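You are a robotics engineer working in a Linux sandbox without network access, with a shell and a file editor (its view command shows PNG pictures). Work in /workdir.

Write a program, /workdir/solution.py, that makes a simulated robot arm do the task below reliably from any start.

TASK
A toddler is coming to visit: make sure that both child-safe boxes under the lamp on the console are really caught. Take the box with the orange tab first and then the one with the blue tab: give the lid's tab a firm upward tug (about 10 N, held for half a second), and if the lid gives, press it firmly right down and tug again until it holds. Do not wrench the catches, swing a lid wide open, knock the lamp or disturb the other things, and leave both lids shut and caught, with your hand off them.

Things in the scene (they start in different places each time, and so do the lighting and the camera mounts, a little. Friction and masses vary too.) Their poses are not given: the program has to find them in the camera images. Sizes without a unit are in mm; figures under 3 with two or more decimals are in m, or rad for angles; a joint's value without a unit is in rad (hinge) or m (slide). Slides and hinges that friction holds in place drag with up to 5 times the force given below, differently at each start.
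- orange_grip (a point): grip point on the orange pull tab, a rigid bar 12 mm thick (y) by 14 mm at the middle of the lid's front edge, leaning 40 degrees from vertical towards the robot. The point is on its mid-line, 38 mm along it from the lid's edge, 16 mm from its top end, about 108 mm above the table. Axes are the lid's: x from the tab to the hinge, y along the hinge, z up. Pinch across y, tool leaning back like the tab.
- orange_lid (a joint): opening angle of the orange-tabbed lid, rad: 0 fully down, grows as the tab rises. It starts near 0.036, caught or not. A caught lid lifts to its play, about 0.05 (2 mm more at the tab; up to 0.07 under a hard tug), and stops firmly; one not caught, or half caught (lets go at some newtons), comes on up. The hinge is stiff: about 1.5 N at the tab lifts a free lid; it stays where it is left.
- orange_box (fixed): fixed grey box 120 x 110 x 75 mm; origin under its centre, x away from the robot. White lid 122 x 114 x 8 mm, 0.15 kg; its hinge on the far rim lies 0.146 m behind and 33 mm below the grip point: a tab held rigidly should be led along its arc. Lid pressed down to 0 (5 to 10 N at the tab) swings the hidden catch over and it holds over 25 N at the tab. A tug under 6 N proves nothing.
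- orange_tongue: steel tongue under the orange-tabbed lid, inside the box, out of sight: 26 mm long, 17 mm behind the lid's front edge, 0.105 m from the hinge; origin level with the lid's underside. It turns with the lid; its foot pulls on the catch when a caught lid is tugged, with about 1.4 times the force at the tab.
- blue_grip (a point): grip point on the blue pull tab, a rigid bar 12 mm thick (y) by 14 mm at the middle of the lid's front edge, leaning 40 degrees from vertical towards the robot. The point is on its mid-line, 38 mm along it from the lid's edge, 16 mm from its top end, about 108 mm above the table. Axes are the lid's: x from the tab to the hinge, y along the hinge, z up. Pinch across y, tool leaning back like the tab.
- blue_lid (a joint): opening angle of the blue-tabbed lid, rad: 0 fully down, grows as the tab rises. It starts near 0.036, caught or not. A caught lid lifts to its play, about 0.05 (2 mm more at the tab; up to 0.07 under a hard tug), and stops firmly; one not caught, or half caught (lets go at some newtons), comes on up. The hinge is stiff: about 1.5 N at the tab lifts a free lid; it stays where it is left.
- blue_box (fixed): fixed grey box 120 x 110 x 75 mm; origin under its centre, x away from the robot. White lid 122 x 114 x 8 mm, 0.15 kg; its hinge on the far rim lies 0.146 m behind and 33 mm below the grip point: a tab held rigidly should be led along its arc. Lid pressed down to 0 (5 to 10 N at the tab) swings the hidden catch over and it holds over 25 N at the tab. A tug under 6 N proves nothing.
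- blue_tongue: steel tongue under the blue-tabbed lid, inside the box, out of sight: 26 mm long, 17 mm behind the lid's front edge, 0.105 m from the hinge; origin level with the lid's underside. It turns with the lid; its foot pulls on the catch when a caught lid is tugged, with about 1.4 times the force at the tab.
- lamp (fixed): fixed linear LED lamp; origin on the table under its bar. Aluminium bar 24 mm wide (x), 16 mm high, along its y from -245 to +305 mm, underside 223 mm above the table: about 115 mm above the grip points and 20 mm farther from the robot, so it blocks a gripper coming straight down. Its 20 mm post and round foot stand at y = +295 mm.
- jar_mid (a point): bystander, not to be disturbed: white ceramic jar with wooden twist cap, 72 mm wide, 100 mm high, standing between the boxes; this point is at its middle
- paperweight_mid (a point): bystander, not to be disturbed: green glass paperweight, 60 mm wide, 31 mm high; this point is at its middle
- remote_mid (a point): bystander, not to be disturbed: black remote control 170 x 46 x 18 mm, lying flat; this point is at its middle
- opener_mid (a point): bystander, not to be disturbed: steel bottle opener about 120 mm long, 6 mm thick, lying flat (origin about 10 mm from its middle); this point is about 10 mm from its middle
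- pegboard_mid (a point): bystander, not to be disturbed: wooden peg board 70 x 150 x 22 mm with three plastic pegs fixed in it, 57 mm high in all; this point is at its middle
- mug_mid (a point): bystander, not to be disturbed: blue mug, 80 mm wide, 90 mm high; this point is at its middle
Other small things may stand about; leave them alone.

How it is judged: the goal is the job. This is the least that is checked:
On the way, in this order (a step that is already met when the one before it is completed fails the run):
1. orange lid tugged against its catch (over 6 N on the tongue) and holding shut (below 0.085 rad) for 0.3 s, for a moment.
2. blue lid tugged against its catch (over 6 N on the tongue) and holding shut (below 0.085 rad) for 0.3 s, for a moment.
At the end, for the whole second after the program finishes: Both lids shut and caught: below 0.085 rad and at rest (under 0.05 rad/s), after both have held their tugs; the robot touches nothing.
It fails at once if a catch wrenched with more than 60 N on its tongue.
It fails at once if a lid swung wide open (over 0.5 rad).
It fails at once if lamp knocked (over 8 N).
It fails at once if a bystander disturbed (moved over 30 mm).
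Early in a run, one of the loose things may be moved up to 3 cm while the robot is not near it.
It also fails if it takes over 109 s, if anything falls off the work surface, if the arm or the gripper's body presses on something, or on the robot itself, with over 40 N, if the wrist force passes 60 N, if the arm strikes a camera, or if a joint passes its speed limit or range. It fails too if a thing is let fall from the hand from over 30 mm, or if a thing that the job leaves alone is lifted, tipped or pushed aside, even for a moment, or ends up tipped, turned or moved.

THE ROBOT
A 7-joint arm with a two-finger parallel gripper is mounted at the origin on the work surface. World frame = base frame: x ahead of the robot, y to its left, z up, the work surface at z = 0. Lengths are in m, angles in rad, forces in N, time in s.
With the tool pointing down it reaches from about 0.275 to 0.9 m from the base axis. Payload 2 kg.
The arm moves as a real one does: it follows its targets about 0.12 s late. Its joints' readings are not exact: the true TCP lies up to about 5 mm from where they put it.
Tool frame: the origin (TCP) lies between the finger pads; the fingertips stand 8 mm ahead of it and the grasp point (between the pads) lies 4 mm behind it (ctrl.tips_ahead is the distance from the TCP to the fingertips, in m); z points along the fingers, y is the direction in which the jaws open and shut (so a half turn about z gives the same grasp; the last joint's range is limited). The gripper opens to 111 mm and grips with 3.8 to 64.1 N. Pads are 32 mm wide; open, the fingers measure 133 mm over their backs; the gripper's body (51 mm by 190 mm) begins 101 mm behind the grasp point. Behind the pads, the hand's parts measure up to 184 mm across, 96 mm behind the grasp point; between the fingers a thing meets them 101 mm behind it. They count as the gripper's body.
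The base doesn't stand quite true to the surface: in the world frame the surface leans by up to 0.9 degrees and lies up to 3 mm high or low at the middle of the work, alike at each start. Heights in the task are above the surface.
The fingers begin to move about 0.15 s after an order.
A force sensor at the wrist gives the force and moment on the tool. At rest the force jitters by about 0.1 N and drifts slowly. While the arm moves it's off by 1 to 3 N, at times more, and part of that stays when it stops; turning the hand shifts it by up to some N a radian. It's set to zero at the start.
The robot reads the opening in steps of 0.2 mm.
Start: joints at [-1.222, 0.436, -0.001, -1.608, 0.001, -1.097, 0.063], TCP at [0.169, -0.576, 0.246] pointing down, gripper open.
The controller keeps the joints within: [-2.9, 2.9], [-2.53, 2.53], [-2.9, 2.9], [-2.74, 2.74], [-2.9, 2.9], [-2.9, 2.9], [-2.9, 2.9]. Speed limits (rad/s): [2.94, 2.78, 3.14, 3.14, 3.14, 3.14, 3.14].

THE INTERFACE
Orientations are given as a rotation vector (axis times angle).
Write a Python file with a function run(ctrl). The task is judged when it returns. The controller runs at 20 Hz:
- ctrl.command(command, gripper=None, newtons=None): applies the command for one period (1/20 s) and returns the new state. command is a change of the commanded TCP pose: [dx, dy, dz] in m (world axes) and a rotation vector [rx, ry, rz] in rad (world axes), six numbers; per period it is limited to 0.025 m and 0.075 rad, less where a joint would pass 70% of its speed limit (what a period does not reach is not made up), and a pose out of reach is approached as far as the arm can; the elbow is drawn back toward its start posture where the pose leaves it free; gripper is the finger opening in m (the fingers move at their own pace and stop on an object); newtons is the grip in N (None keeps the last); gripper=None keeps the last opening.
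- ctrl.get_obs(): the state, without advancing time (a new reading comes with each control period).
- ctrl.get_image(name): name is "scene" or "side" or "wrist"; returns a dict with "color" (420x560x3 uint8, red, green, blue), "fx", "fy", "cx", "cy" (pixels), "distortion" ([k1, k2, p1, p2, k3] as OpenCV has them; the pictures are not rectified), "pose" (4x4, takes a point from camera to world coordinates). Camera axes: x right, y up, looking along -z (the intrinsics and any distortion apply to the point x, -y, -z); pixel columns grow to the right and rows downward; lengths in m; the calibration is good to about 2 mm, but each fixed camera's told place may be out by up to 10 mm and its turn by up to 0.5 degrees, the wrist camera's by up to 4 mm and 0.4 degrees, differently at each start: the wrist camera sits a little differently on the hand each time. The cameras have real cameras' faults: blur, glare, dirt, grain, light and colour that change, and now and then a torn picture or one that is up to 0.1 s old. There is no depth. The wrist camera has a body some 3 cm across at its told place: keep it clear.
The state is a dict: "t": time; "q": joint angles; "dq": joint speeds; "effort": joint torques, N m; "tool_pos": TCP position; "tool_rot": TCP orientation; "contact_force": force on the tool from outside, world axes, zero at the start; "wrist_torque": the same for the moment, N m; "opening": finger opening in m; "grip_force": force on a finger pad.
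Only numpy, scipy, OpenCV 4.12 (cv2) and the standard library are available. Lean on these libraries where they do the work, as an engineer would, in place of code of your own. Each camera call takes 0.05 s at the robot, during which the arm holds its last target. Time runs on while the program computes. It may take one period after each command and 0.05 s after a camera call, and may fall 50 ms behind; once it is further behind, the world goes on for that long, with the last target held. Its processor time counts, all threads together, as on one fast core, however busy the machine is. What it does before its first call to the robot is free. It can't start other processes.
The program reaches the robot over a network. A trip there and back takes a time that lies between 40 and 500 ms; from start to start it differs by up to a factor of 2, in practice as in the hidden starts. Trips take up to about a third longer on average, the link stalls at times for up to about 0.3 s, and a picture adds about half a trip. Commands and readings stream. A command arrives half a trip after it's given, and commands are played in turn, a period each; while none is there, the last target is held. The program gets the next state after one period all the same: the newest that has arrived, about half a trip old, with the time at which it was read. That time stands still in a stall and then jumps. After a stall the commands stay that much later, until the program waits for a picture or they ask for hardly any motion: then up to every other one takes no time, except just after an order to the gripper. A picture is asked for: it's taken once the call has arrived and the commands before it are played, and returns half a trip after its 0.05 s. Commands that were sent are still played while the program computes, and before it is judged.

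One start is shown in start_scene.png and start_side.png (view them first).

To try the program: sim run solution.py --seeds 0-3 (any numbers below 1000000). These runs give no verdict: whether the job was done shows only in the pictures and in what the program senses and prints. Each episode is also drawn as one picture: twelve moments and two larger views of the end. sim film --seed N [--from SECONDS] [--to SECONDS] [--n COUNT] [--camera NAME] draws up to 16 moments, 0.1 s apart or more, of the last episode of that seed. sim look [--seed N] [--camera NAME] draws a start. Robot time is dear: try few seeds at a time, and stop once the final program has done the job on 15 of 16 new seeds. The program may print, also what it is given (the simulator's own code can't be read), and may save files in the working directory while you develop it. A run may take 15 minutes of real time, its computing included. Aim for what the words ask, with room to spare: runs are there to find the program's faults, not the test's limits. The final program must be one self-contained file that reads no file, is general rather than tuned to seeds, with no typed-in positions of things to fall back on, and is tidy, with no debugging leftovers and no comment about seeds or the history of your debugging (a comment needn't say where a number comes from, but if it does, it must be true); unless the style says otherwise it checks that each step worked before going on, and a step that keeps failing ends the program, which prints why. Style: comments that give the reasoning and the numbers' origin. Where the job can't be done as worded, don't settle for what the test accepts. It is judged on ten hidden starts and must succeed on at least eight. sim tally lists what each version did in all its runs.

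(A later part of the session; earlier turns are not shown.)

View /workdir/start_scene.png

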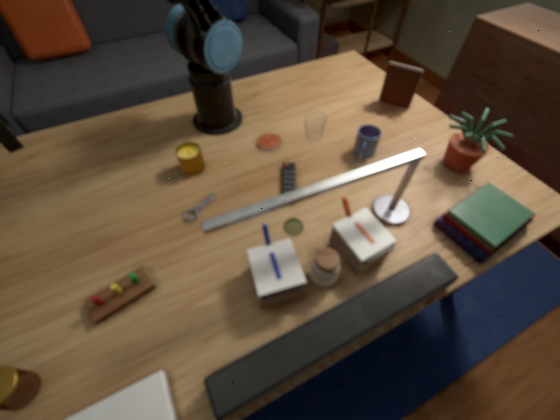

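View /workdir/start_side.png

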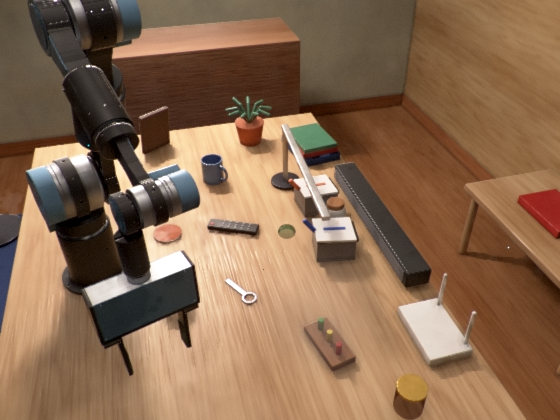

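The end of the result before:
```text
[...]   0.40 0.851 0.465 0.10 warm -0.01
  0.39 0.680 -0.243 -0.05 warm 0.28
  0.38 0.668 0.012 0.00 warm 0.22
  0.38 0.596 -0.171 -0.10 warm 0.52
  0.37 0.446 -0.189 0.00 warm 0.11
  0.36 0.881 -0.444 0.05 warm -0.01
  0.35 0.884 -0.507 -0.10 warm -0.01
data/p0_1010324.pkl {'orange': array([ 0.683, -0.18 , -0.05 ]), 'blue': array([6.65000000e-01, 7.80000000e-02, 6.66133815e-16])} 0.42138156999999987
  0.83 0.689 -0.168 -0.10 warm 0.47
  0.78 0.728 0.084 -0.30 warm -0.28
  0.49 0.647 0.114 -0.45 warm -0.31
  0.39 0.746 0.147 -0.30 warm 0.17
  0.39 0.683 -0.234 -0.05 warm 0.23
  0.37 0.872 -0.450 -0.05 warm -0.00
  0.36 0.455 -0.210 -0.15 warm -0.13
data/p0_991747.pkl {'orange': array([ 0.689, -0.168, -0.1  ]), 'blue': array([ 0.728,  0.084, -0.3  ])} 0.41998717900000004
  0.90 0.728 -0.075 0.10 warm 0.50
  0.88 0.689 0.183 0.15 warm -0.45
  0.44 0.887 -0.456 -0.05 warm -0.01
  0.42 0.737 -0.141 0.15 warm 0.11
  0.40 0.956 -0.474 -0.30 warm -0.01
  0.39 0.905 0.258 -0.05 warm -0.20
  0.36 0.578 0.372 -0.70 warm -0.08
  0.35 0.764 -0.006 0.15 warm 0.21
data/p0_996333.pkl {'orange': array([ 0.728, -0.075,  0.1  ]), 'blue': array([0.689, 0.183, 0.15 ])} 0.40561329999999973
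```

```bash
cd /workdir; cat vis.py > probe1.py; cat >> probe1.py <<'E'
import pickle
LOG=[]
class Arm:
    def __init__(s,ctrl):
        s.c=ctrl; s.o=ctrl.get_obs(); s.p=np.array(s.o['tool_pos']); s.r=Rot.from_rotvec(s.o['tool_rot'])
    def step(s,p=None,r=None,**k):
        p=s.p if p is None else p; r=s.r if r is None else r
        s.o=s.c.command(np.r_[p-s.p,(r*s.r.inv()).as_rotvec()],**k); s.p,s.r=p,r
        LOG.append(dict(s.o,cp=p.copy(),cr=r.as_rotvec()))
    def wait(s,t):
        for _ in range(int(t*20)): s.step()
    def move(s,p,r,v=0.25,w=0.6):
        p0,r0=s.p,s.r; d=(r*r0.inv()).as_rotvec()
        n=int(20*1.5*max(np.linalg.norm(p-p0)/v,np.linalg.norm(d)/w,0.3))
        for i in range(1,n+1):
            u=i/n;u=u*u*(3-2*u)
            s.step(p0+u*(p-p0),Rot.from_rotvec(u*d)*r0)
        s.wait(0.8)
        print('t',s.o['t'],'err',(s.o['tool_pos']-s.p)*1000,(Rot.from_rotvec(s.o['tool_rot'])*s.r.inv()).as_rotvec(),'q',s.o['q'],'F',s.o['contact_force'])
def run(ctrl):
    np.set_printoptions(precision=3, suppress=True,linewidth=200)
    sc=ctrl.get_image('scene'); lids=find_lids(sc); print(lids)
    a=Arm(ctrl); views=[]
    a.step(gripper=0.07)
    first=True
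    for name in ('orange','blue'):
        x,y,yaw=lids[name]; Z=Rot.from_euler('z',yaw)
        g=np.array([x,y,0.108])+Z.apply([-0.086,0,0])
        r=Z*Rot.from_euler('y',-np.radians(40))*Rot.from_euler('x',np.pi)
        ax=r.apply([0,0,1])
        if first:
            a.move(np.array([0.42,-0.33,0.28]),Rot.from_euler('z',-0.6)*Rot.from_euler('y',-np.radians(20))*Rot.from_euler('x',np.pi)); first=False
        for back in (0.12,0.06):
            a.move(g-back*ax,r); views.append((name,lids[name],ctrl.get_image('wrist'),a.o))
        a.move(g-0.12*ax,r)
    pickle.dump(dict(scene=sc,views=views,log=LOG),open('data/p1_%d.pkl'%int(abs(sc['pose'][0][3])*1e6),'wb'))
E
sim run probe1.py --seeds 0-2
```

```text
seed 0: ran (16.33 s, 0.37 s of it while the program computed)
  peaks (forces smoothed over 0.04 s; joint_speed as a share of its limit): {'wrist_N': 1.48, 'joint_speed': 0.73}
  printed:
    {'orange': array([ 0.689, -0.168, -0.1  ]), 'blue': array([ 0.728,  0.084, -0.3  ])}
    t 3.5667 err [-0.263 -0.218 -0.048] [-0.  0. -0.] q [-0.652  0.098  0.064 -2.041 -0.017 -0.654  0.022] F [-0.745 -0.037 -0.25 ]
    t 5.8583 err [-3.539 -4.988  2.568] [ 0.005  0.011 -0.015] q [-0.828  0.124  0.477 -2.339  1.344 -0.111 -1.563] F [-0.551 -0.09  -0.598]
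    t 7.4583 err [-8.132 -5.263  8.025] [ 0.007  0.01  -0.018] q [-0.409  0.334 -0.054 -2.217  1.851 -0.243 -2.113] F [-0.558 -0.196 -0.634]
    t 9.0667 err [-8.626 -5.238  6.465] [ 0.007  0.013 -0.017] q [-0.299  0.197 -0.137 -2.238  1.368 -0.229 -1.591] F [-0.879 -0.505 -0.562]
    t 11.5667 err [-12.258 -20.182   5.642] [ 0.013  0.013 -0.002] q [ 1.263  0.764 -1.061 -2.022  0.869 -0.222  0.024] F [-0.83  -0.032 -0.712]
    t 13.2167 err [-11.905 -20.747   6.096] [ 0.011  0.013 -0.001] q [ 1.054  0.734 -0.806 -2.038  0.577 -0.044  0.263] F [-0.481 -0.246 -0.263]
    t 14.825 err [-11.431 -23.868   5.834] [ 0.011  0.013 -0.007] q [ 1.235  0.688 -0.948 -2.078  0.388 -0.128  0.49 ] F [-0.571 -0.031 -0.517]
seed 1: ran (16.15 s, 0.33 s of it while the program computed)
  peaks (forces smoothed over 0.04 s; joint_speed as a share of its limit): {'wrist_N': 1.58, 'joint_speed': 0.57}
  printed:
    {'orange': array([ 0.728, -0.075,  0.1  ]), 'blue': array([0.689, 0.183, 0.15 ])}
    t 3.4917 err [-0.202 -0.188 -0.032] [-0.  0. -0.] q [-0.65   0.098  0.062 -2.04  -0.016 -0.654  0.022] F [0.154 0.586 0.114]
    t 6.1917 err [-0.111  0.212 -0.006] [-0.  0.  0.] q [-0.67   0.189  0.412 -2.269  1.328 -0.177 -1.656] F [-0.363  0.764  0.068]
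    t 7.7417 err [-0.03  -0.278 -0.058] [ 0.    -0.    -0.001] q [-0.357  0.384  0.028 -2.161  1.764 -0.268 -2.115] F [-0.081  0.696  0.503]
    t 9.2833 err [-0.249  0.185 -1.221] [0.001 0.002 0.   ] q [-0.264  0.259 -0.077 -2.184  1.411 -0.296 -1.736] F [0.041 1.023 0.157]
    t 11.5833 err [-1.711  2.441  0.127] [0.002 0.    0.004] q [ 0.862  0.344 -0.602 -2.171  1.722 -0.064 -1.495] F [0.168 0.702 0.197]
    t 13.125 err [-0.073  0.344  0.629] [ 0.001 -0.001  0.   ] q [ 0.968  0.657 -0.887 -2.104  2.007 -0.38  -1.67 ] F [0.124 0.973 0.427]
    t 14.6833 err [ 0.096 -0.624 -0.43 ] [-0.001  0.    -0.001] q [ 1.043  0.459 -0.842 -2.142  1.708 -0.191 -1.412] F [-0.103  0.9    0.246]
seed 2: ran (15.98 s, 0.36 s of it while the program computed)
  peaks (forces smoothed over 0.04 s; joint_speed as a share of its limit): {'wrist_N': 1.48, 'joint_speed': 0.72}
  printed:
    {'orange': array([ 0.668, -0.162, -0.25 ]), 'blue': array([ 0.701,  0.087, -0.25 ])}
    t 3.5583 err [-0.271 -0.211 -0.059] [-0.  0. -0.] q [-0.652  0.098  0.064 -2.041 -0.017 -0.654  0.022] F [ 0.242 -0.409  0.037]
    t 5.75 err [-2.683 -6.475  1.831] [ 0.005  0.008 -0.012] q [ 0.294  0.267 -0.453 -2.383 -0.105  0.167  0.268] F [-0.088 -0.291  0.171]
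    t 7.3667 err [-2.323 -5.25   2.149] [ 0.005  0.008 -0.009] q [ 0.075  0.379 -0.24  -2.361  0.002  0.273  0.141] F [-0.383  0.349  0.09 ]
    t 8.95 err [-2.964 -6.608  0.304] [ 0.004  0.012 -0.012] q [ 0.187  0.232 -0.333 -2.369  0.151  0.129 -0.005] F [ 0.16  0.01 -0.33]
    t 11.2583 err [-2.412 -6.051  1.779] [ 0.005  0.009 -0.011] q [ 1.296  0.683 -0.961 -2.118  0.454 -0.098  0.42 ] F [ 0.095 -0.117  0.16 ]
    t 12.875 err [-2.461 -3.654  1.998] [ 0.005  0.008 -0.007] q [ 1.099  0.717 -0.782 -2.115  0.336  0.031  0.502] F [-0.293 -0.013  0.239]
    t 14.475 err [-2.28  -7.684  1.301] [ 0.003  0.01  -0.014] q [ 1.289  0.67  -0.938 -2.141  0.267 -0.073  0.606] F [ 0.092  0.072 -0.001]
seed 0 drawn, picture: /workdir/pics/film_9_0.png
seed 1 drawn, picture: /workdir/pics/film_9_1.png
seed 2 drawn, picture: /workdir/pics/film_9_2.png
3 run
```

View /workdir/pics/film_9_0.png

```bash
cd /workdir; python3 -c "
import glob,pickle,cv2,numpy as np
rows=[np.hstack([v[2]['color'] for v in pickle.load(open(f,'rb'))['views']]) for f in sorted(glob.glob('data/p1_*'))]
cv2.imwrite('v.png',np.vstack(rows)[...,::-1])"
```

View /workdir/v.png

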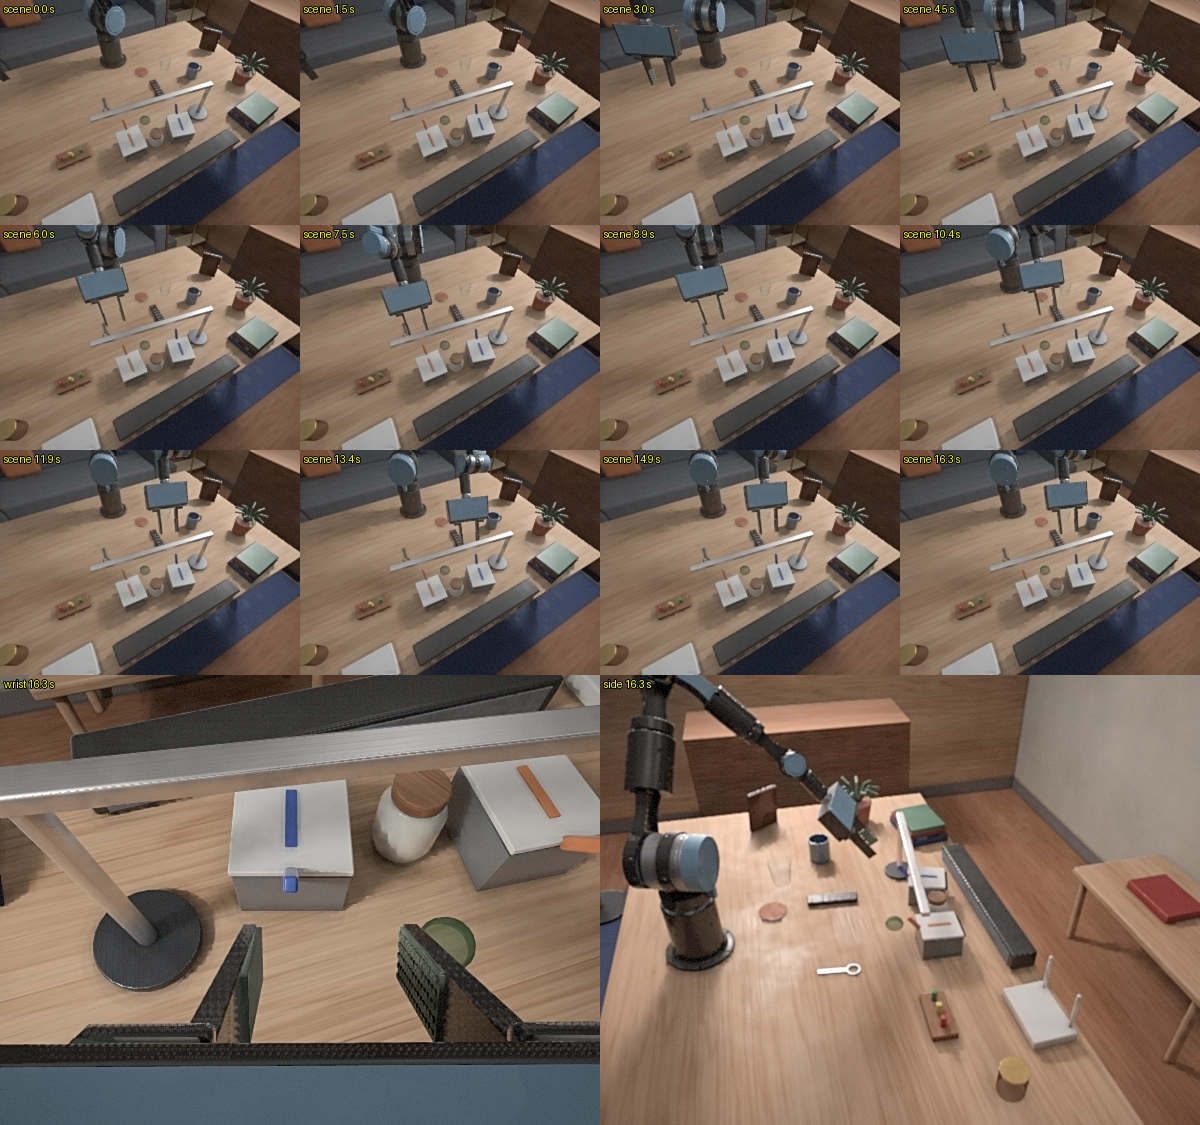

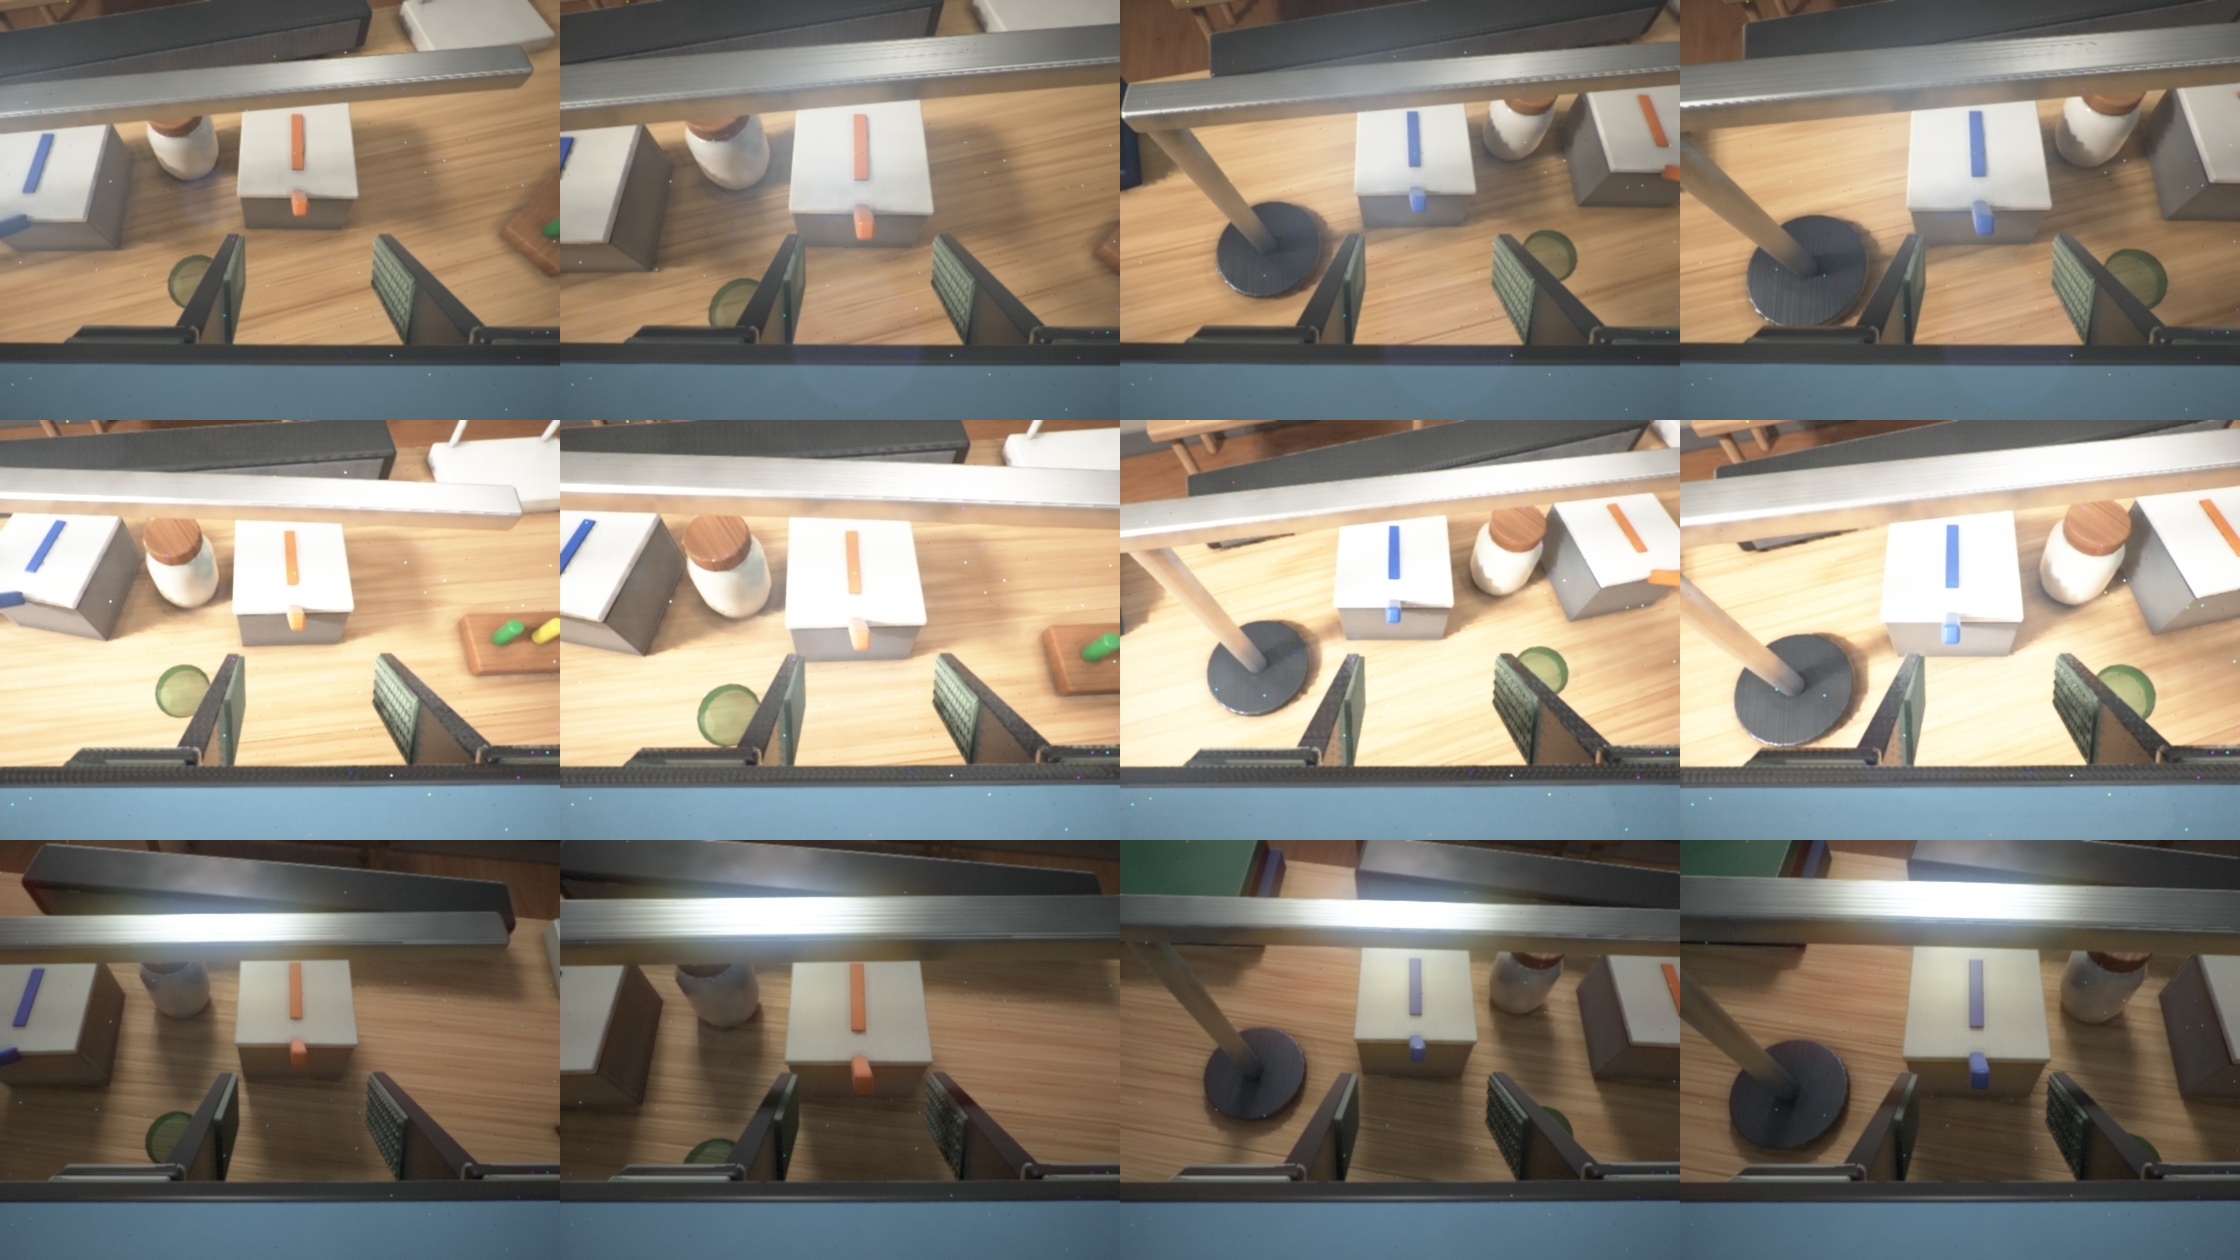

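```bash
cd /workdir; cat > kin.py <<'E'
import numpy as np,glob,pickle,itertools
from scipy.spatial.transform import Rotation as Rot
np.set_printoptions(precision=4, suppress=True,linewidth=200)
L=sum([pickle.load(open(f,'rb'))['log'] for f in sorted(glob.glob('data/p1_*'))],[])
Q=np.array([o['q'] for o in L]);P=np.array([o['tool_pos'] for o in L]);RR=Rot.from_rotvec([o['tool_rot'] for o in L])
best=[]
for s in itertools.product([1,-1],repeat=7):
    r=Rot.identity(len(Q))
    for i,a in enumerate('zyzyzyz'): r=r*Rot.from_euler(a,s[i]*Q[:,i])
    d=r.inv()*RR; m=d.mean(); best.append(((d*m.inv()).magnitude().mean(),s,m.as_rotvec()))
best.sort(key=lambda b:b[0]);print(best[:3])
s=best[0][1]; r=Rot.identity(len(Q)); A=[r.as_matrix()]
for i,a in enumerate('zyzyzyz'):
    r=r*Rot.from_euler(a,s[i]*Q[:,i]);A.append(r.as_matrix())
A=np.concatenate(A,2).reshape(-1,24)
x=np.linalg.lstsq(A,P.ravel(),rcond=1e-6)[0];print(x.reshape(8,3),np.abs(A@x-P.ravel()).max())
L=pickle.load(open('data/p1_991747.pkl','rb'))['log']
for o in L[60:200:2]: print(round(o['t'],2),o['q'],(o['tool_pos']-o['cp'])*1e3)
E
python3 kin.py
```

```text
[(np.float64(4.0613330664462106e-16), (1, 1, 1, -1, 1, -1, 1), array([0.    , 0.    , 3.1416])), (np.float64(0.3757970219499773), (1, -1, 1, 1, 1, 1, 1), array([-1.6548,  0.0198,  2.6704])), (np.float64(0.3964171246161085), (1, -1, 1, 1, 1, -1, 1), array([-2.1448, -0.133 ,  2.1637]))]
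[[ 0.      0.      0.1538]
 [-0.      0.045   0.1538]
 [-0.      0.045   0.2641]
 [ 0.     -0.039   0.2641]
 [ 0.     -0.039   0.2111]
 [ 0.     -0.025   0.2111]
 [-0.     -0.025   0.1736]
 [-0.     -0.      0.1736]] 7.771561172376096e-16
3.66 [-0.646   0.0988  0.0575 -2.0393 -0.0156 -0.6544  0.0209] [-1.4833 -2.4212  1.0352]
3.77 [-0.639   0.1001  0.05   -2.0378 -0.0141 -0.6544  0.0195] [-5.2192 -8.7847  3.9416]
3.86 [-0.6333  0.1012  0.0439 -2.0368 -0.0128 -0.6544  0.018 ] [-11.1061 -18.543    8.316 ]
3.97 [-0.6252  0.1015  0.0384 -2.0393 -0.0086 -0.6454  0.012 ] [-16.6126 -29.9465  13.6146]
4.07 [-0.6142  0.1003  0.0368 -2.0535  0.0005 -0.6222 -0.0007] [-22.0207 -38.8771  16.6654]
4.17 [-0.5995  0.0958  0.0369 -2.0769  0.0147 -0.5864 -0.021 ] [-27.1597 -45.8551  19.3116]
4.27 [-0.5826  0.0904  0.0404 -2.1055  0.0346 -0.5391 -0.0492] [-30.4527 -51.1178  21.9048]
4.37 [-0.5645  0.0862  0.0479 -2.1382  0.0616 -0.4826 -0.0867] [-32.1375 -54.0004  23.5469]
4.46 [-0.5481  0.0842  0.0577 -2.1699  0.0946 -0.425  -0.131 ] [-33.5969 -56.2974  24.7748]
4.57 [-0.5318  0.0842  0.0749 -2.2074  0.1479 -0.3529 -0.1998] [-32.1843 -53.6947  24.2306]
4.67 [-0.5247  0.0866  0.0999 -2.2399  0.2177 -0.2859 -0.286 ] [-30.3137 -50.4163  23.6163]
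4.77 [-0.5331  0.0918  0.1416 -2.2696  0.3165 -0.223  -0.4035] [-27.0922 -44.301   21.3761]
4.87 [-0.5722  0.0966  0.2127 -2.2966  0.455  -0.1682 -0.5627] [-22.7411 -35.8615  17.8822]
4.97 [-0.6563  0.0982  0.3253 -2.322   0.6353 -0.1255 -0.7631] [-17.519  -25.9604  13.6273]
5.07 [-0.77    0.0982  0.4562 -2.3426  0.8328 -0.0992 -0.979 ] [-12.4584 -17.5088   9.0733]
5.17 [-0.8754  0.0983  0.5639 -2.356   1.033  -0.0864 -1.1982] [ -8.5701 -12.7318   6.0672]
5.26 [-0.943   0.101   0.6241 -2.3625  1.2081 -0.084  -1.3906] [ -6.1317 -10.3695   4.5204]
5.37 [-0.9572  0.1086  0.6232 -2.3623  1.3197 -0.0879 -1.5161] [ -5.8232 -10.6843   2.5284]
5.47 [-0.9301  0.1133  0.5902 -2.3582  1.3387 -0.0928 -1.545 ] [-5.9385 -9.4489  1.6566]
5.56 [-0.8999  0.1157  0.5603 -2.353   1.3417 -0.0981 -1.5525] [-4.5996 -6.3831  2.1838]
5.67 [-0.8697  0.1184  0.5288 -2.3472  1.3428 -0.1033 -1.5569] [-3.4559 -4.2648  2.7095]
5.77 [-0.8467  0.1215  0.5012 -2.3425  1.3435 -0.1077 -1.5601] [-3.3589 -4.3337  2.7008]
5.86 [-0.8277  0.1244  0.4768 -2.3385  1.3442 -0.1114 -1.563 ] [-3.5386 -4.9885  2.5675]
6.3 [-0.7643  0.1333  0.4008 -2.3259  1.3479 -0.1236 -1.5723] [-8.4921 -4.7605  8.1474]
6.41 [-0.7654  0.1333  0.4008 -2.3259  1.3479 -0.1236 -1.5723] [-19.8273  -4.2259  21.5145]
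6.52 [-0.7655  0.1344  0.3999 -2.3251  1.3596 -0.1235 -1.5892] [-31.5964  -3.0381  36.4581]
6.61 [-0.7642  0.149   0.3922 -2.3189  1.4507 -0.1234 -1.6929] [-35.3003  -1.7939  44.4674]
6.71 [-0.7609  0.1851  0.3737 -2.3082  1.6135 -0.1254 -1.8739] [-29.1062  -2.5173  37.1408]
6.81 [-0.7096  0.2374  0.2897 -2.2875  1.7941 -0.1503 -2.0714] [-20.2455  -6.1655  25.212 ]
6.91 [-0.6129  0.2929  0.1661 -2.261   1.897  -0.1821 -2.1797] [-13.6056  -9.6593  10.7646]
7.01 [-0.5451  0.3194  0.0976 -2.2468  1.9113 -0.2001 -2.1943] [-10.4083  -5.1253   3.1804]
7.12 [-0.505   0.3222  0.0576 -2.2384  1.8964 -0.2125 -2.1749] [-8.2038 -2.6682  5.2359]
7.21 [-0.4775  0.3227  0.0247 -2.232   1.8816 -0.2209 -2.1557] [-7.8837 -4.2385  7.5346]
7.31 [-0.4489  0.3261 -0.0092 -2.2257  1.8676 -0.2298 -2.137 ] [-7.9926 -5.2548  8.3194]
7.42 [-0.4197  0.3316 -0.0422 -2.2196  1.8552 -0.2391 -2.1195] [-8.0804 -5.3019  8.1306]
7.87 [-0.3363  0.3485 -0.1346 -2.2033  1.8264 -0.2664 -2.0774] [-6.9543 -4.3581  5.8919]
7.96 [-0.337   0.3485 -0.1346 -2.2033  1.8261 -0.2666 -2.077 ] [ 1.5814 -5.5237 -4.4382]
8.06 [-0.338   0.3485 -0.1346 -2.2033  1.8259 -0.2666 -2.0765] [ 13.8103  -7.3567 -19.3366]
8.17 [-0.3347  0.3444 -0.1377 -2.2035  1.7997 -0.2664 -2.046 ] [ 22.8854  -8.2406 -31.8132]
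8.27 [-0.3293  0.3173 -0.1387 -2.2095  1.7107 -0.2563 -1.9527] [ 19.174   -8.572  -30.2714]
8.37 [-0.3203  0.2676 -0.1381 -2.2206  1.5745 -0.2434 -1.8108] [  7.3975  -7.8686 -14.8362]
8.46 [-0.3015  0.2236 -0.1462 -2.2281  1.4592 -0.238  -1.6903] [-0.8273 -6.1487  0.7098]
8.57 [-0.2826  0.1962 -0.1574 -2.2321  1.3887 -0.2358 -1.6156] [-5.7683 -4.864  10.847 ]
8.67 [-0.2819  0.1942 -0.1561 -2.2333  1.3754 -0.2342 -1.5988] [-6.9407 -4.6212 10.7598]
8.77 [-0.287   0.1978 -0.1509 -2.2347  1.372  -0.2323 -1.5949] [-7.9054 -4.989   7.9587]
8.87 [-0.2921  0.1989 -0.1458 -2.2359  1.3703 -0.2309 -1.5934] [-8.4589 -5.3038  6.6257]
8.97 [-0.2961  0.1987 -0.1414 -2.2368  1.369  -0.2296 -1.5924] [-8.6665 -5.4038  6.1784]
9.07 [-0.2994  0.1973 -0.1372 -2.2377  1.3678 -0.2285 -1.5915] [-8.6264 -5.2377  6.4654]
9.17 [-0.3025  0.1952 -0.133  -2.2384  1.3667 -0.2275 -1.5906] [-8.9255 -7.9001  7.1308]
9.27 [-0.3057  0.1935 -0.1291 -2.2392  1.3656 -0.2265 -1.5898] [-10.1227 -15.8574   7.5908]
9.37 [-0.3086  0.1924 -0.1252 -2.24    1.3648 -0.2249 -1.5882] [-12.1141 -28.3486   7.723 ]
9.45 [-0.3077  0.1909 -0.1206 -2.2419  1.3647 -0.2178 -1.5819] [-14.7707 -43.9497   7.5627]
9.57 [-0.2915  0.1854 -0.1091 -2.2488  1.3658 -0.1923 -1.558 ] [-17.0557 -56.5208   7.3015]
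9.67 [-0.2637  0.1784 -0.0963 -2.2563  1.3664 -0.164  -1.529 ] [-18.3648 -65.8393   7.6636]
9.77 [-0.2369  0.1736 -0.0887 -2.2611  1.3618 -0.1362 -1.4878] [-20.4065 -80.5518   8.1243]
9.86 [-0.1835  0.1704 -0.0879 -2.2664  1.3278 -0.0908 -1.3985] [-22.5819 -93.3221   7.9987]
9.96 [-0.048   0.1782 -0.1516 -2.2616  1.26   -0.0495 -1.2591] [-23.4894 -98.7252   9.1952]
10.06 [ 0.1554  0.2097 -0.299  -2.2407  1.2232 -0.0329 -1.1446] [ -24.9846 -105.1787    9.5222]
10.17 [ 0.3867  0.264  -0.4748 -2.2123  1.2166 -0.0318 -1.0433] [ -25.8039 -107.6054    8.0311]
10.27 [ 0.5946  0.3301 -0.6341 -2.1842  1.2213 -0.0463 -0.9431] [ -26.0936 -107.4922    6.9451]
10.36 [ 0.7735  0.4052 -0.7685 -2.1581  1.2144 -0.0698 -0.8265] [ -25.7265 -104.2466    6.6464]
10.46 [ 0.932   0.494  -0.8835 -2.1307  1.1972 -0.1052 -0.6941] [-24.6117 -93.9018   5.9072]
10.57 [ 1.0553  0.5858 -0.973  -2.102   1.1734 -0.1486 -0.5574] [-22.8901 -80.3157   5.0058]
10.67 [ 1.1351  0.6595 -1.0317 -2.0765  1.1474 -0.1875 -0.4422] [-20.8947 -67.8369   4.6238]
10.77 [ 1.1918  0.7193 -1.0722 -2.0531  1.1186 -0.2214 -0.34  ] [-18.3804 -52.9851   4.4412]
10.86 [ 1.2285  0.7604 -1.0961 -2.0347  1.0905 -0.2453 -0.2597] [-16.0978 -39.449    4.3244]
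10.97 [ 1.2564  0.7913 -1.1104 -2.0187  1.0564 -0.2626 -0.1828] [-14.0915 -27.5439   4.24  ]
11.07 [ 1.2692  0.8025 -1.112  -2.0113  1.0246 -0.2666 -0.1307] [-12.9995 -21.541    4.411 ]
11.17 [ 1.2711  0.7991 -1.1049 -2.0107  0.9924 -0.261  -0.0938] [-12.6384 -20.3698   4.8142]
11.27 [ 1.2692  0.789  -1.0929 -2.0128  0.9606 -0.2505 -0.0629] [-12.2735 -19.774    5.2454]
```

```bash
cd /workdir; cat > model.py <<'E'
import numpy as np,glob,pickle
from scipy.spatial.transform import Rotation as Rot
np.set_printoptions(precision=3, suppress=True,linewidth=200)
S=(1,1,1,-1,1,-1,1)
OFF=np.array([[0,0,0],[0,.09,.3076],[0,0,0],[0,-.078,.5282],[0,0,0],[0,-.05,.4222],[0,0,0]])
Q0=np.array([-1.222, 0.436, -0.001, -1.608, 0.001, -1.097, 0.063]);VL=np.array([2.94, 2.78, 3.14, 3.14, 3.14, 3.14, 3.14])
def fk(q):
    R=np.eye(3);p=np.zeros(3);ax=[];ps=[]
    for i in range(7):
        p=p+R@OFF[i];c,s=np.cos(S[i]*q[i]),np.sin(S[i]*q[i])
        if i%2==0: ax.append(R[:,2]*S[i]);R=R@np.array([[c,-s,0],[s,c,0],[0,0,1]])
        else: ax.append(R[:,1]*S[i]);R=R@np.array([[c,0,s],[0,1,0],[-s,0,c]])
        ps.append(p)
    p=p+R[:,2]*.3472;ax=np.array(ax)
    return p,R@np.diag([-1,-1,1]),np.vstack([np.cross(ax,p-np.array(ps)).T,ax.T])
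if __name__=='__main__':
    A=[];b=[]
    for f in sorted(glob.glob('data/p1_*')):
        L=pickle.load(open(f,'rb'))['log']
        print(fk(L[150]['q'])[0]-L[150]['tool_pos'])
        for i in range(14,len(L)):
            if np.allclose(L[i]['cp'],L[i-14]['cp']) and 0.08<L[i]['t']-L[i-2]['t']<0.13:
                q=L[i]['q'];n=np.linalg.svd(fk(q)[2])[2][-1]
                v=n@(q-L[i-2]['q'])/(L[i]['t']-L[i-2]['t'])
                A.append(n*(Q0-q));b.append(v)
    A=np.array(A);b=np.array(b)
    from scipy.optimize import nnls
    w=nnls(A,b)[0];print(w);print(np.c_[A@w,b,A][::2])
E
python3 model.py
```

```text
[-0.  0.  0.]
[0. 0. 0.]
[0. 0. 0.]
[0.041 1.493 0.563 0.517 0.735 0.845 0.005]
[[ 0.113  0.112 -0.368  0.042  0.052  0.06   0.002  0.004 -0.005]
 [ 0.109  0.108 -0.373  0.042  0.046  0.06   0.002  0.004 -0.005]
 [-0.253 -0.266 -0.393  0.018 -0.142 -0.024 -0.07  -0.141 -0.14 ]
 [-0.178 -0.177 -0.431  0.007 -0.098 -0.004 -0.005 -0.13  -0.056]
 [-0.17  -0.167 -0.428  0.007 -0.095 -0.004  0.001 -0.127 -0.049]
 [-0.07  -0.082 -0.36   0.016 -0.09  -0.027  0.092 -0.099  0.044]
 [ 0.212  0.219  0.046  0.016  0.1   -0.043  0.325 -0.1   -0.238]
 [ 0.204  0.209  0.045  0.015  0.098 -0.043  0.315 -0.099 -0.248]
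 [ 0.066  0.077 -0.045 -0.004  0.003 -0.041  0.233 -0.09  -0.312]
 [ 0.096  0.098  0.04   0.011  0.068 -0.047  0.191 -0.088 -0.375]
 [ 0.092  0.095  0.039  0.01   0.067 -0.047  0.186 -0.088 -0.38 ]
 [ 0.111  0.11  -0.37   0.042  0.049  0.06   0.002  0.004 -0.005]
 [-0.36  -0.368  0.236 -0.024 -0.377 -0.089  0.024 -0.11   0.138]
 [-0.343 -0.345  0.248 -0.025 -0.358 -0.089  0.034 -0.112  0.144]
 [ 0.477  0.467 -0.469  0.011 -0.027  0.074  0.433  0.16   0.73 ]
 [ 0.056  0.062  0.566 -0.033  0.1   -0.077  0.258 -0.147  0.25 ]
 [ 0.054  0.059  0.565 -0.033  0.097 -0.077  0.256 -0.146  0.25 ]
 [ 0.5    0.446  0.092  0.053  0.239 -0.028  0.601 -0.172  0.034]
 [ 0.252  0.263  0.026  0.01   0.069 -0.034  0.412 -0.103 -0.128]
 [ 0.241  0.252  0.024  0.009  0.066 -0.035  0.4   -0.101 -0.14 ]
 [ 0.193  0.192  0.071  0.02   0.112 -0.041  0.275 -0.096 -0.29 ]
 [ 0.111  0.11  -0.37   0.042  0.05   0.06   0.002  0.004 -0.005]
 [ 0.108  0.106 -0.374  0.042  0.045  0.06   0.002  0.004 -0.005]
 [-0.26  -0.265  0.33  -0.017 -0.316 -0.083  0.133 -0.148  0.242]
 [ 0.423  0.404 -0.495  0.005  0.038  0.069  0.286  0.196  0.575]
 [-0.39  -0.37   0.509 -0.005 -0.02  -0.068 -0.253 -0.199 -0.542]
 [ 0.005  0.009  0.579 -0.024  0.055 -0.072  0.22  -0.165  0.189]
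 [ 0.49   0.583 -0.988  0.019 -0.294  0.043  0.658  0.185  0.858]
 [-0.372 -0.408  1.082 -0.021  0.348 -0.045 -0.486 -0.233 -0.712]
 [ 0.171  0.146 -0.787 -0.079 -0.473  0.031  0.45   0.28   0.857]
 [-0.127 -0.149 -1.015 -0.012 -0.56   0.033 -0.147  0.399  0.188]
 [-0.119 -0.144 -1.029 -0.009 -0.556  0.033 -0.142  0.396  0.19 ]]
```

```bash
cd /workdir; cat > simik.py <<'E'
from model import *
W=np.array([0.02,1.0,0.57,0.55,0.7,0.75,0])
class A:
    def __init__(s): s.q=Q0.copy();s.peak=0;s.qmax=np.zeros(7)
    def step(s,p,r):
        q=s.q.copy()
        n=np.linalg.svd(fk(q)[2])[2][-1]; s.drift=n@(W*(Q0-q)); q+=n*s.drift*.05
        for _ in range(3):
            P,R,J=fk(q);e=np.r_[p-P,(r*Rot.from_matrix(R).inv()).as_rotvec()]
            q+=J.T@np.linalg.solve(J@J.T+1e-4*np.eye(6),e)
        u=np.max(abs(q-s.q)/.05/VL);s.peak=max(s.peak,u)
        s.q+= (q-s.q)*min(1,.7/max(u,1e-9)); s.qmax=np.maximum(s.qmax,abs(s.q))
    def move(s,p,r,v=.2,w=.5,wait=1.):
        p0,R,_=fk(s.q);r0=Rot.from_matrix(R);d=(r*r0.inv()).as_rotvec()
        n=int(30*max(np.linalg.norm(p-p0)/v,np.linalg.norm(d)/w,0.3))
        for i in range(1,n+1+int(wait*20)):
            u=min(1,i/n);u=u*u*(3-2*u);s.step(p0+u*(p-p0),Rot.from_rotvec(u*d)*r0)
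def tool(yaw,lean): return Rot.from_euler('z',yaw)*Rot.from_euler('y',-np.radians(lean))*Rot.from_euler('x',np.pi)
cases=[[(.725,.15,-.2),(.713,-.09,-.15)],[(.716,-.141,-.2),(.743,.108,-.15)],[(.668,-.162,-.25),(.701,.087,-.25)],[(.683,-.18,-.05),(.665,.078,0)],[(.689,-.168,-.1),(.728,.084,-.3)],[(.728,-.075,.1),(.689,.183,.15)]]
if __name__=='__main__':
  for lean in (25,30,40,50,55,60):
    print('lean',lean)
    for c in cases:
        a=A();a.move(np.array([.5,-.33,.28]),tool(-.6,lean),wait=0)
        for x,y,yaw in c:
            r=tool(yaw,lean);g=np.array([x-.086*np.cos(yaw),y-.086*np.sin(yaw),.108]);ax=r.apply([0,0,1])
            a.move(g-.07*ax,r,wait=2);pk=a.peak;a.peak=0
            a.move(g,r,v=.05)
            print('  peak %.2f %.2f drift %.2f smin %.3f'%(pk,a.peak,abs(a.drift),np.linalg.svd(fk(a.q)[2])[1][-1]),a.q,a.qmax[[3,4,6]]);a.peak=0
            a.move(g,r,wait=8);a.move(g-.07*ax,r,wait=0,v=.08)
E
python3 simik.py
```

```text
lean 25
  peak 0.17 0.04 drift 0.05 smin 0.214 [ 0.691  0.649 -0.345 -1.906 -0.2   -0.267  0.832] [2.139 0.501 1.066]
  peak 0.23 0.04 drift 0.02 smin 0.175 [ 0.059  0.521 -0.125 -2.028  0.084 -0.163  0.034] [2.139 0.501 1.066]
  peak 0.11 0.04 drift 0.03 smin 0.179 [-0.046  0.526 -0.092 -2.009  0.06  -0.174  0.028] [2.086 0.168 0.246]
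  peak 0.20 0.03 drift 0.01 smin 0.221 [ 0.575  0.639 -0.324 -1.897 -0.051 -0.243  0.546] [2.086 0.168 0.567]
  peak 0.12 0.04 drift 0.04 smin 0.159 [-0.06   0.48  -0.114 -2.107  0.079 -0.123  0.025] [2.172 0.175 0.266]
  peak 0.24 0.03 drift 0.01 smin 0.218 [ 0.673  0.63  -0.413 -1.974 -0.053 -0.219  0.677] [2.172 0.175 0.704]
  peak 0.15 0.04 drift 0.01 smin 0.158 [-0.369  0.465  0.113 -2.063  0.237 -0.196 -0.452] [2.119 0.237 0.452]
  peak 0.28 0.04 drift 0.02 smin 0.163 [ 0.464  0.502 -0.254 -2.12   0.091 -0.11   0.177] [2.146 0.252 0.466]
  peak 0.11 0.04 drift 0.02 smin 0.161 [-0.269  0.474  0.052 -2.063  0.175 -0.175 -0.294] [2.124 0.175 0.294]
  peak 0.29 0.03 drift 0.00 smin 0.228 [ 0.648  0.663 -0.399 -1.902 -0.092 -0.268  0.755] [2.124 0.206 0.762]
  peak 0.11 0.04 drift 0.01 smin 0.172 [-0.2    0.496  0.102 -2.003  0.201 -0.222 -0.408] [2.08  0.201 0.408]
  peak 0.24 0.03 drift 0.01 smin 0.182 [ 0.558  0.543 -0.22  -2.024  0.067 -0.16   0.179] [2.08  0.225 0.43 ]
lean 30
  peak 0.22 0.04 drift 0.06 smin 0.226 [ 0.829  0.711 -0.496 -1.939 -0.104 -0.142  0.807] [2.2   0.593 1.14 ]
  peak 0.27 0.04 drift 0.03 smin 0.155 [ 0.071  0.517 -0.13  -2.096  0.127 -0.012 -0.001] [2.2   0.593 1.14 ]
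  peak 0.13 0.04 drift 0.03 smin 0.158 [-0.035  0.521 -0.098 -2.076  0.11  -0.024 -0.017] [2.163 0.209 0.297]
  peak 0.24 0.03 drift 0.01 smin 0.215 [ 0.68   0.679 -0.435 -1.939  0.048 -0.113  0.499] [2.163 0.209 0.518]
  peak 0.16 0.04 drift 0.04 smin 0.142 [-0.054  0.478 -0.112 -2.175  0.126  0.029 -0.017] [2.243 0.224 0.321]
  peak 0.28 0.04 drift 0.01 smin 0.216 [ 0.792  0.686 -0.532 -2.009  0.058 -0.097  0.629] [2.243 0.224 0.648]
  peak 0.20 0.04 drift 0.02 smin 0.133 [-0.494  0.442  0.252 -2.153  0.279 -0.051 -0.519] [2.216 0.303 0.539]
  peak 0.38 0.04 drift 0.01 smin 0.145 [ 0.505  0.512 -0.284 -2.176  0.184  0.035  0.106] [2.229 0.303 0.539]
  peak 0.12 0.04 drift 0.00 smin 0.138 [-0.351  0.454  0.145 -2.148  0.202 -0.025 -0.337] [2.218 0.202 0.337]
  peak 0.38 0.03 drift 0.00 smin 0.235 [ 0.772  0.722 -0.53  -1.936  0.006 -0.149  0.723] [2.218 0.225 0.727]
  peak 0.13 0.04 drift 0.00 smin 0.145 [-0.302  0.474  0.215 -2.089  0.247 -0.079 -0.477] [2.169 0.251 0.48 ]
  peak 0.31 0.03 drift 0.01 smin 0.162 [ 0.603  0.551 -0.259 -2.08   0.156 -0.017  0.111] [2.169 0.27  0.493]
lean 40
  peak 0.24 0.04 drift 0.02 smin 0.215 [ 1.017  0.847 -0.679 -1.995  0.21   0.078  0.64 ] [2.228 0.345 0.697]
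  peak 0.27 0.04 drift 0.03 smin 0.153 [ 0.049  0.529 -0.081 -2.235  0.163  0.317 -0.031] [2.303 0.345 0.697]
  peak 0.22 0.04 drift 0.02 smin 0.154 [-0.071  0.528 -0.039 -2.217  0.157  0.302 -0.064] [2.286 0.345 0.446]
  peak 0.30 0.04 drift 0.00 smin 0.180 [ 0.81   0.754 -0.541 -2.02   0.301  0.145  0.345] [2.286 0.598 0.446]
  peak 0.22 0.04 drift 0.02 smin 0.150 [-0.087  0.495 -0.052 -2.316  0.157  0.366 -0.041] [2.371 0.345 0.446]
  peak 0.35 0.05 drift 0.01 smin 0.183 [ 0.943  0.793 -0.652 -2.08   0.318  0.138  0.495] [2.371 0.743 0.495]
  peak 0.30 0.05 drift 0.03 smin 0.147 [-0.619  0.456  0.376 -2.344 -0.064  0.307 -0.217] [2.448 0.353 0.446]
  peak 0.35 0.04 drift 0.02 smin 0.135 [ 0.479  0.526 -0.206 -2.305  0.317  0.362 -0.   ] [2.464 0.745 0.47 ]
  peak 0.22 0.05 drift 0.02 smin 0.153 [-0.442  0.466  0.24  -2.32   0.003  0.324 -0.169] [2.41  0.345 0.446]
  peak 0.47 0.04 drift 0.02 smin 0.205 [ 0.944  0.847 -0.688 -1.999  0.277  0.07   0.593] [2.414 0.856 0.593]
  peak 0.22 0.04 drift 0.02 smin 0.153 [-0.453  0.479  0.375 -2.279 -0.025  0.267 -0.25 ] [2.385 0.345 0.446]
  peak 0.34 0.04 drift 0.02 smin 0.143 [ 0.591  0.56  -0.204 -2.206  0.3    0.299 -0.011] [2.389 0.643 0.446]
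lean 50
  peak 0.54 0.04 drift 0.00 smin 0.179 [ 1.112  0.959 -0.725 -2.053  0.457  0.3    0.531] [2.316 0.774 0.536]
  peak 0.26 0.03 drift 0.03 smin 0.181 [ 0.036  0.598 -0.045 -2.356  0.154  0.684 -0.004] [2.449 0.774 0.55 ]
  peak 0.54 0.04 drift 0.01 smin 0.185 [-0.095  0.591  0.007 -2.341  0.141  0.665 -0.043] [2.444 0.177 0.295]
  peak 0.23 0.04 drift 0.02 smin 0.159 [ 0.841  0.807 -0.507 -2.106  0.48   0.435  0.244] [2.448 0.885 0.295]
  peak 0.54 0.04 drift 0.01 smin 0.175 [-0.105  0.577 -0.01  -2.438  0.149  0.747 -0.017] [2.536 0.177 0.295]
  peak 0.25 0.06 drift 0.05 smin 0.153 [ 0.999  0.871 -0.635 -2.148  0.55   0.394  0.374] [2.541 1.116 0.374]
  peak 0.54 0.04 drift 0.03 smin 0.176 [-0.646  0.535  0.371 -2.458 -0.137  0.66  -0.21 ] [2.561 0.404 0.295]
  peak 0.27 0.05 drift 0.02 smin 0.156 [ 0.489  0.617 -0.167 -2.424  0.303  0.74   0.078] [2.633 0.592 0.295]
  peak 0.54 0.04 drift 0.02 smin 0.187 [-0.47   0.543  0.254 -2.44  -0.05   0.687 -0.159] [2.545 0.234 0.295]
  peak 0.31 0.10 drift 0.13 smin 0.146 [ 0.998  0.911 -0.674 -2.049  0.655  0.3    0.308] [2.557 1.289 0.559]
  peak 0.54 0.04 drift 0.02 smin 0.183 [-0.483  0.549  0.376 -2.398 -0.119  0.614 -0.216] [2.507 0.352 0.295]
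  peak 0.24 0.04 drift 0.02 smin 0.166 [ 0.583  0.626 -0.15  -2.327  0.293  0.662  0.037] [2.552 0.564 0.295]
lean 55
  peak 0.50 0.05 drift 0.03 smin 0.163 [ 1.13   0.999 -0.706 -2.076  0.585  0.418  0.461] [2.414 1.05  0.461]
  peak 0.26 0.03 drift 0.02 smin 0.186 [ 0.034  0.657 -0.033 -2.404  0.153  0.877  0.009] [2.516 1.05  0.535]
  peak 0.50 0.03 drift 0.01 smin 0.192 [-0.102  0.646  0.023 -2.39   0.136  0.857 -0.034] [2.515 0.189 0.139]
  peak 0.21 0.04 drift 0.02 smin 0.164 [ 0.862  0.856 -0.496 -2.144  0.509  0.585  0.274] [2.516 0.832 0.274]
  peak 0.50 0.04 drift 0.01 smin 0.175 [-0.112  0.644  0.009 -2.487  0.149  0.95  -0.008] [2.611 0.188 0.139]
  peak 0.24 0.06 drift 0.04 smin 0.154 [ 1.032  0.935 -0.634 -2.179  0.589  0.524  0.416] [2.611 1.033 0.416]
  peak 0.50 0.03 drift 0.02 smin 0.183 [-0.689  0.594  0.408 -2.507 -0.143  0.833 -0.258] [2.622 0.358 0.258]
  peak 0.28 0.04 drift 0.01 smin 0.158 [ 0.511  0.696 -0.169 -2.469  0.304  0.938  0.131] [2.71  0.561 0.273]
  peak 0.50 0.03 drift 0.01 smin 0.192 [-0.503  0.601  0.284 -2.49  -0.056  0.873 -0.19 ] [2.611 0.19  0.19 ]
  peak 0.29 0.08 drift 0.09 smin 0.150 [ 1.037  0.975 -0.681 -2.081  0.668  0.422  0.375] [2.622 1.164 0.385]
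  peak 0.50 0.03 drift 0.02 smin 0.192 [-0.52   0.602  0.406 -2.447 -0.13   0.785 -0.254] [2.567 0.311 0.254]
  peak 0.24 0.04 drift 0.01 smin 0.174 [ 0.598  0.689 -0.147 -2.373  0.288  0.85   0.08 ] [2.625 0.523 0.268]
lean 60
  peak 0.24 0.05 drift 0.03 smin 0.161 [ 1.159  1.065 -0.704 -2.096  0.648  0.531  0.48 ] [2.521 1.026 0.48 ]
  peak 0.26 0.03 drift 0.02 smin 0.185 [ 0.035  0.73  -0.024 -2.442  0.155  1.074  0.023] [2.57  1.026 0.591]
  peak 0.24 0.03 drift 0.00 smin 0.191 [-0.109  0.714  0.038 -2.429  0.134  1.052 -0.029] [2.586 0.261 0.146]
  peak 0.21 0.03 drift 0.01 smin 0.171 [ 0.895  0.928 -0.505 -2.172  0.531  0.725  0.334] [2.586 0.795 0.334]
  peak 0.24 0.03 drift 0.00 smin 0.170 [-0.118  0.726  0.025 -2.526  0.152  1.159  0.   ] [2.681 0.261 0.146]
  peak 0.24 0.05 drift 0.02 smin 0.158 [ 1.074  1.021 -0.646 -2.201  0.622  0.639  0.486] [2.681 0.987 0.486]
  peak 0.24 0.03 drift 0.01 smin 0.184 [-0.751  0.667  0.468 -2.551 -0.148  1.002 -0.328] [2.68  0.316 0.328]
  peak 0.29 0.03 drift 0.01 smin 0.157 [ 0.543  0.795 -0.182 -2.5    0.315  1.137  0.195] [2.778 0.559 0.335]
  peak 0.24 0.03 drift 0.00 smin 0.188 [-0.549  0.672  0.332 -2.534 -0.063  1.059 -0.239] [2.672 0.261 0.239]
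  peak 0.30 0.07 drift 0.07 smin 0.154 [ 1.076  1.052 -0.692 -2.102  0.696  0.531  0.44 ] [2.683 1.095 0.44 ]
  peak 0.24 0.03 drift 0.01 smin 0.195 [-0.574  0.668  0.457 -2.491 -0.14   0.952 -0.313] [2.624 0.276 0.313]
  peak 0.25 0.03 drift 0.01 smin 0.176 [ 0.621  0.769 -0.156 -2.406  0.292  1.039  0.129] [2.69  0.507 0.319]
```

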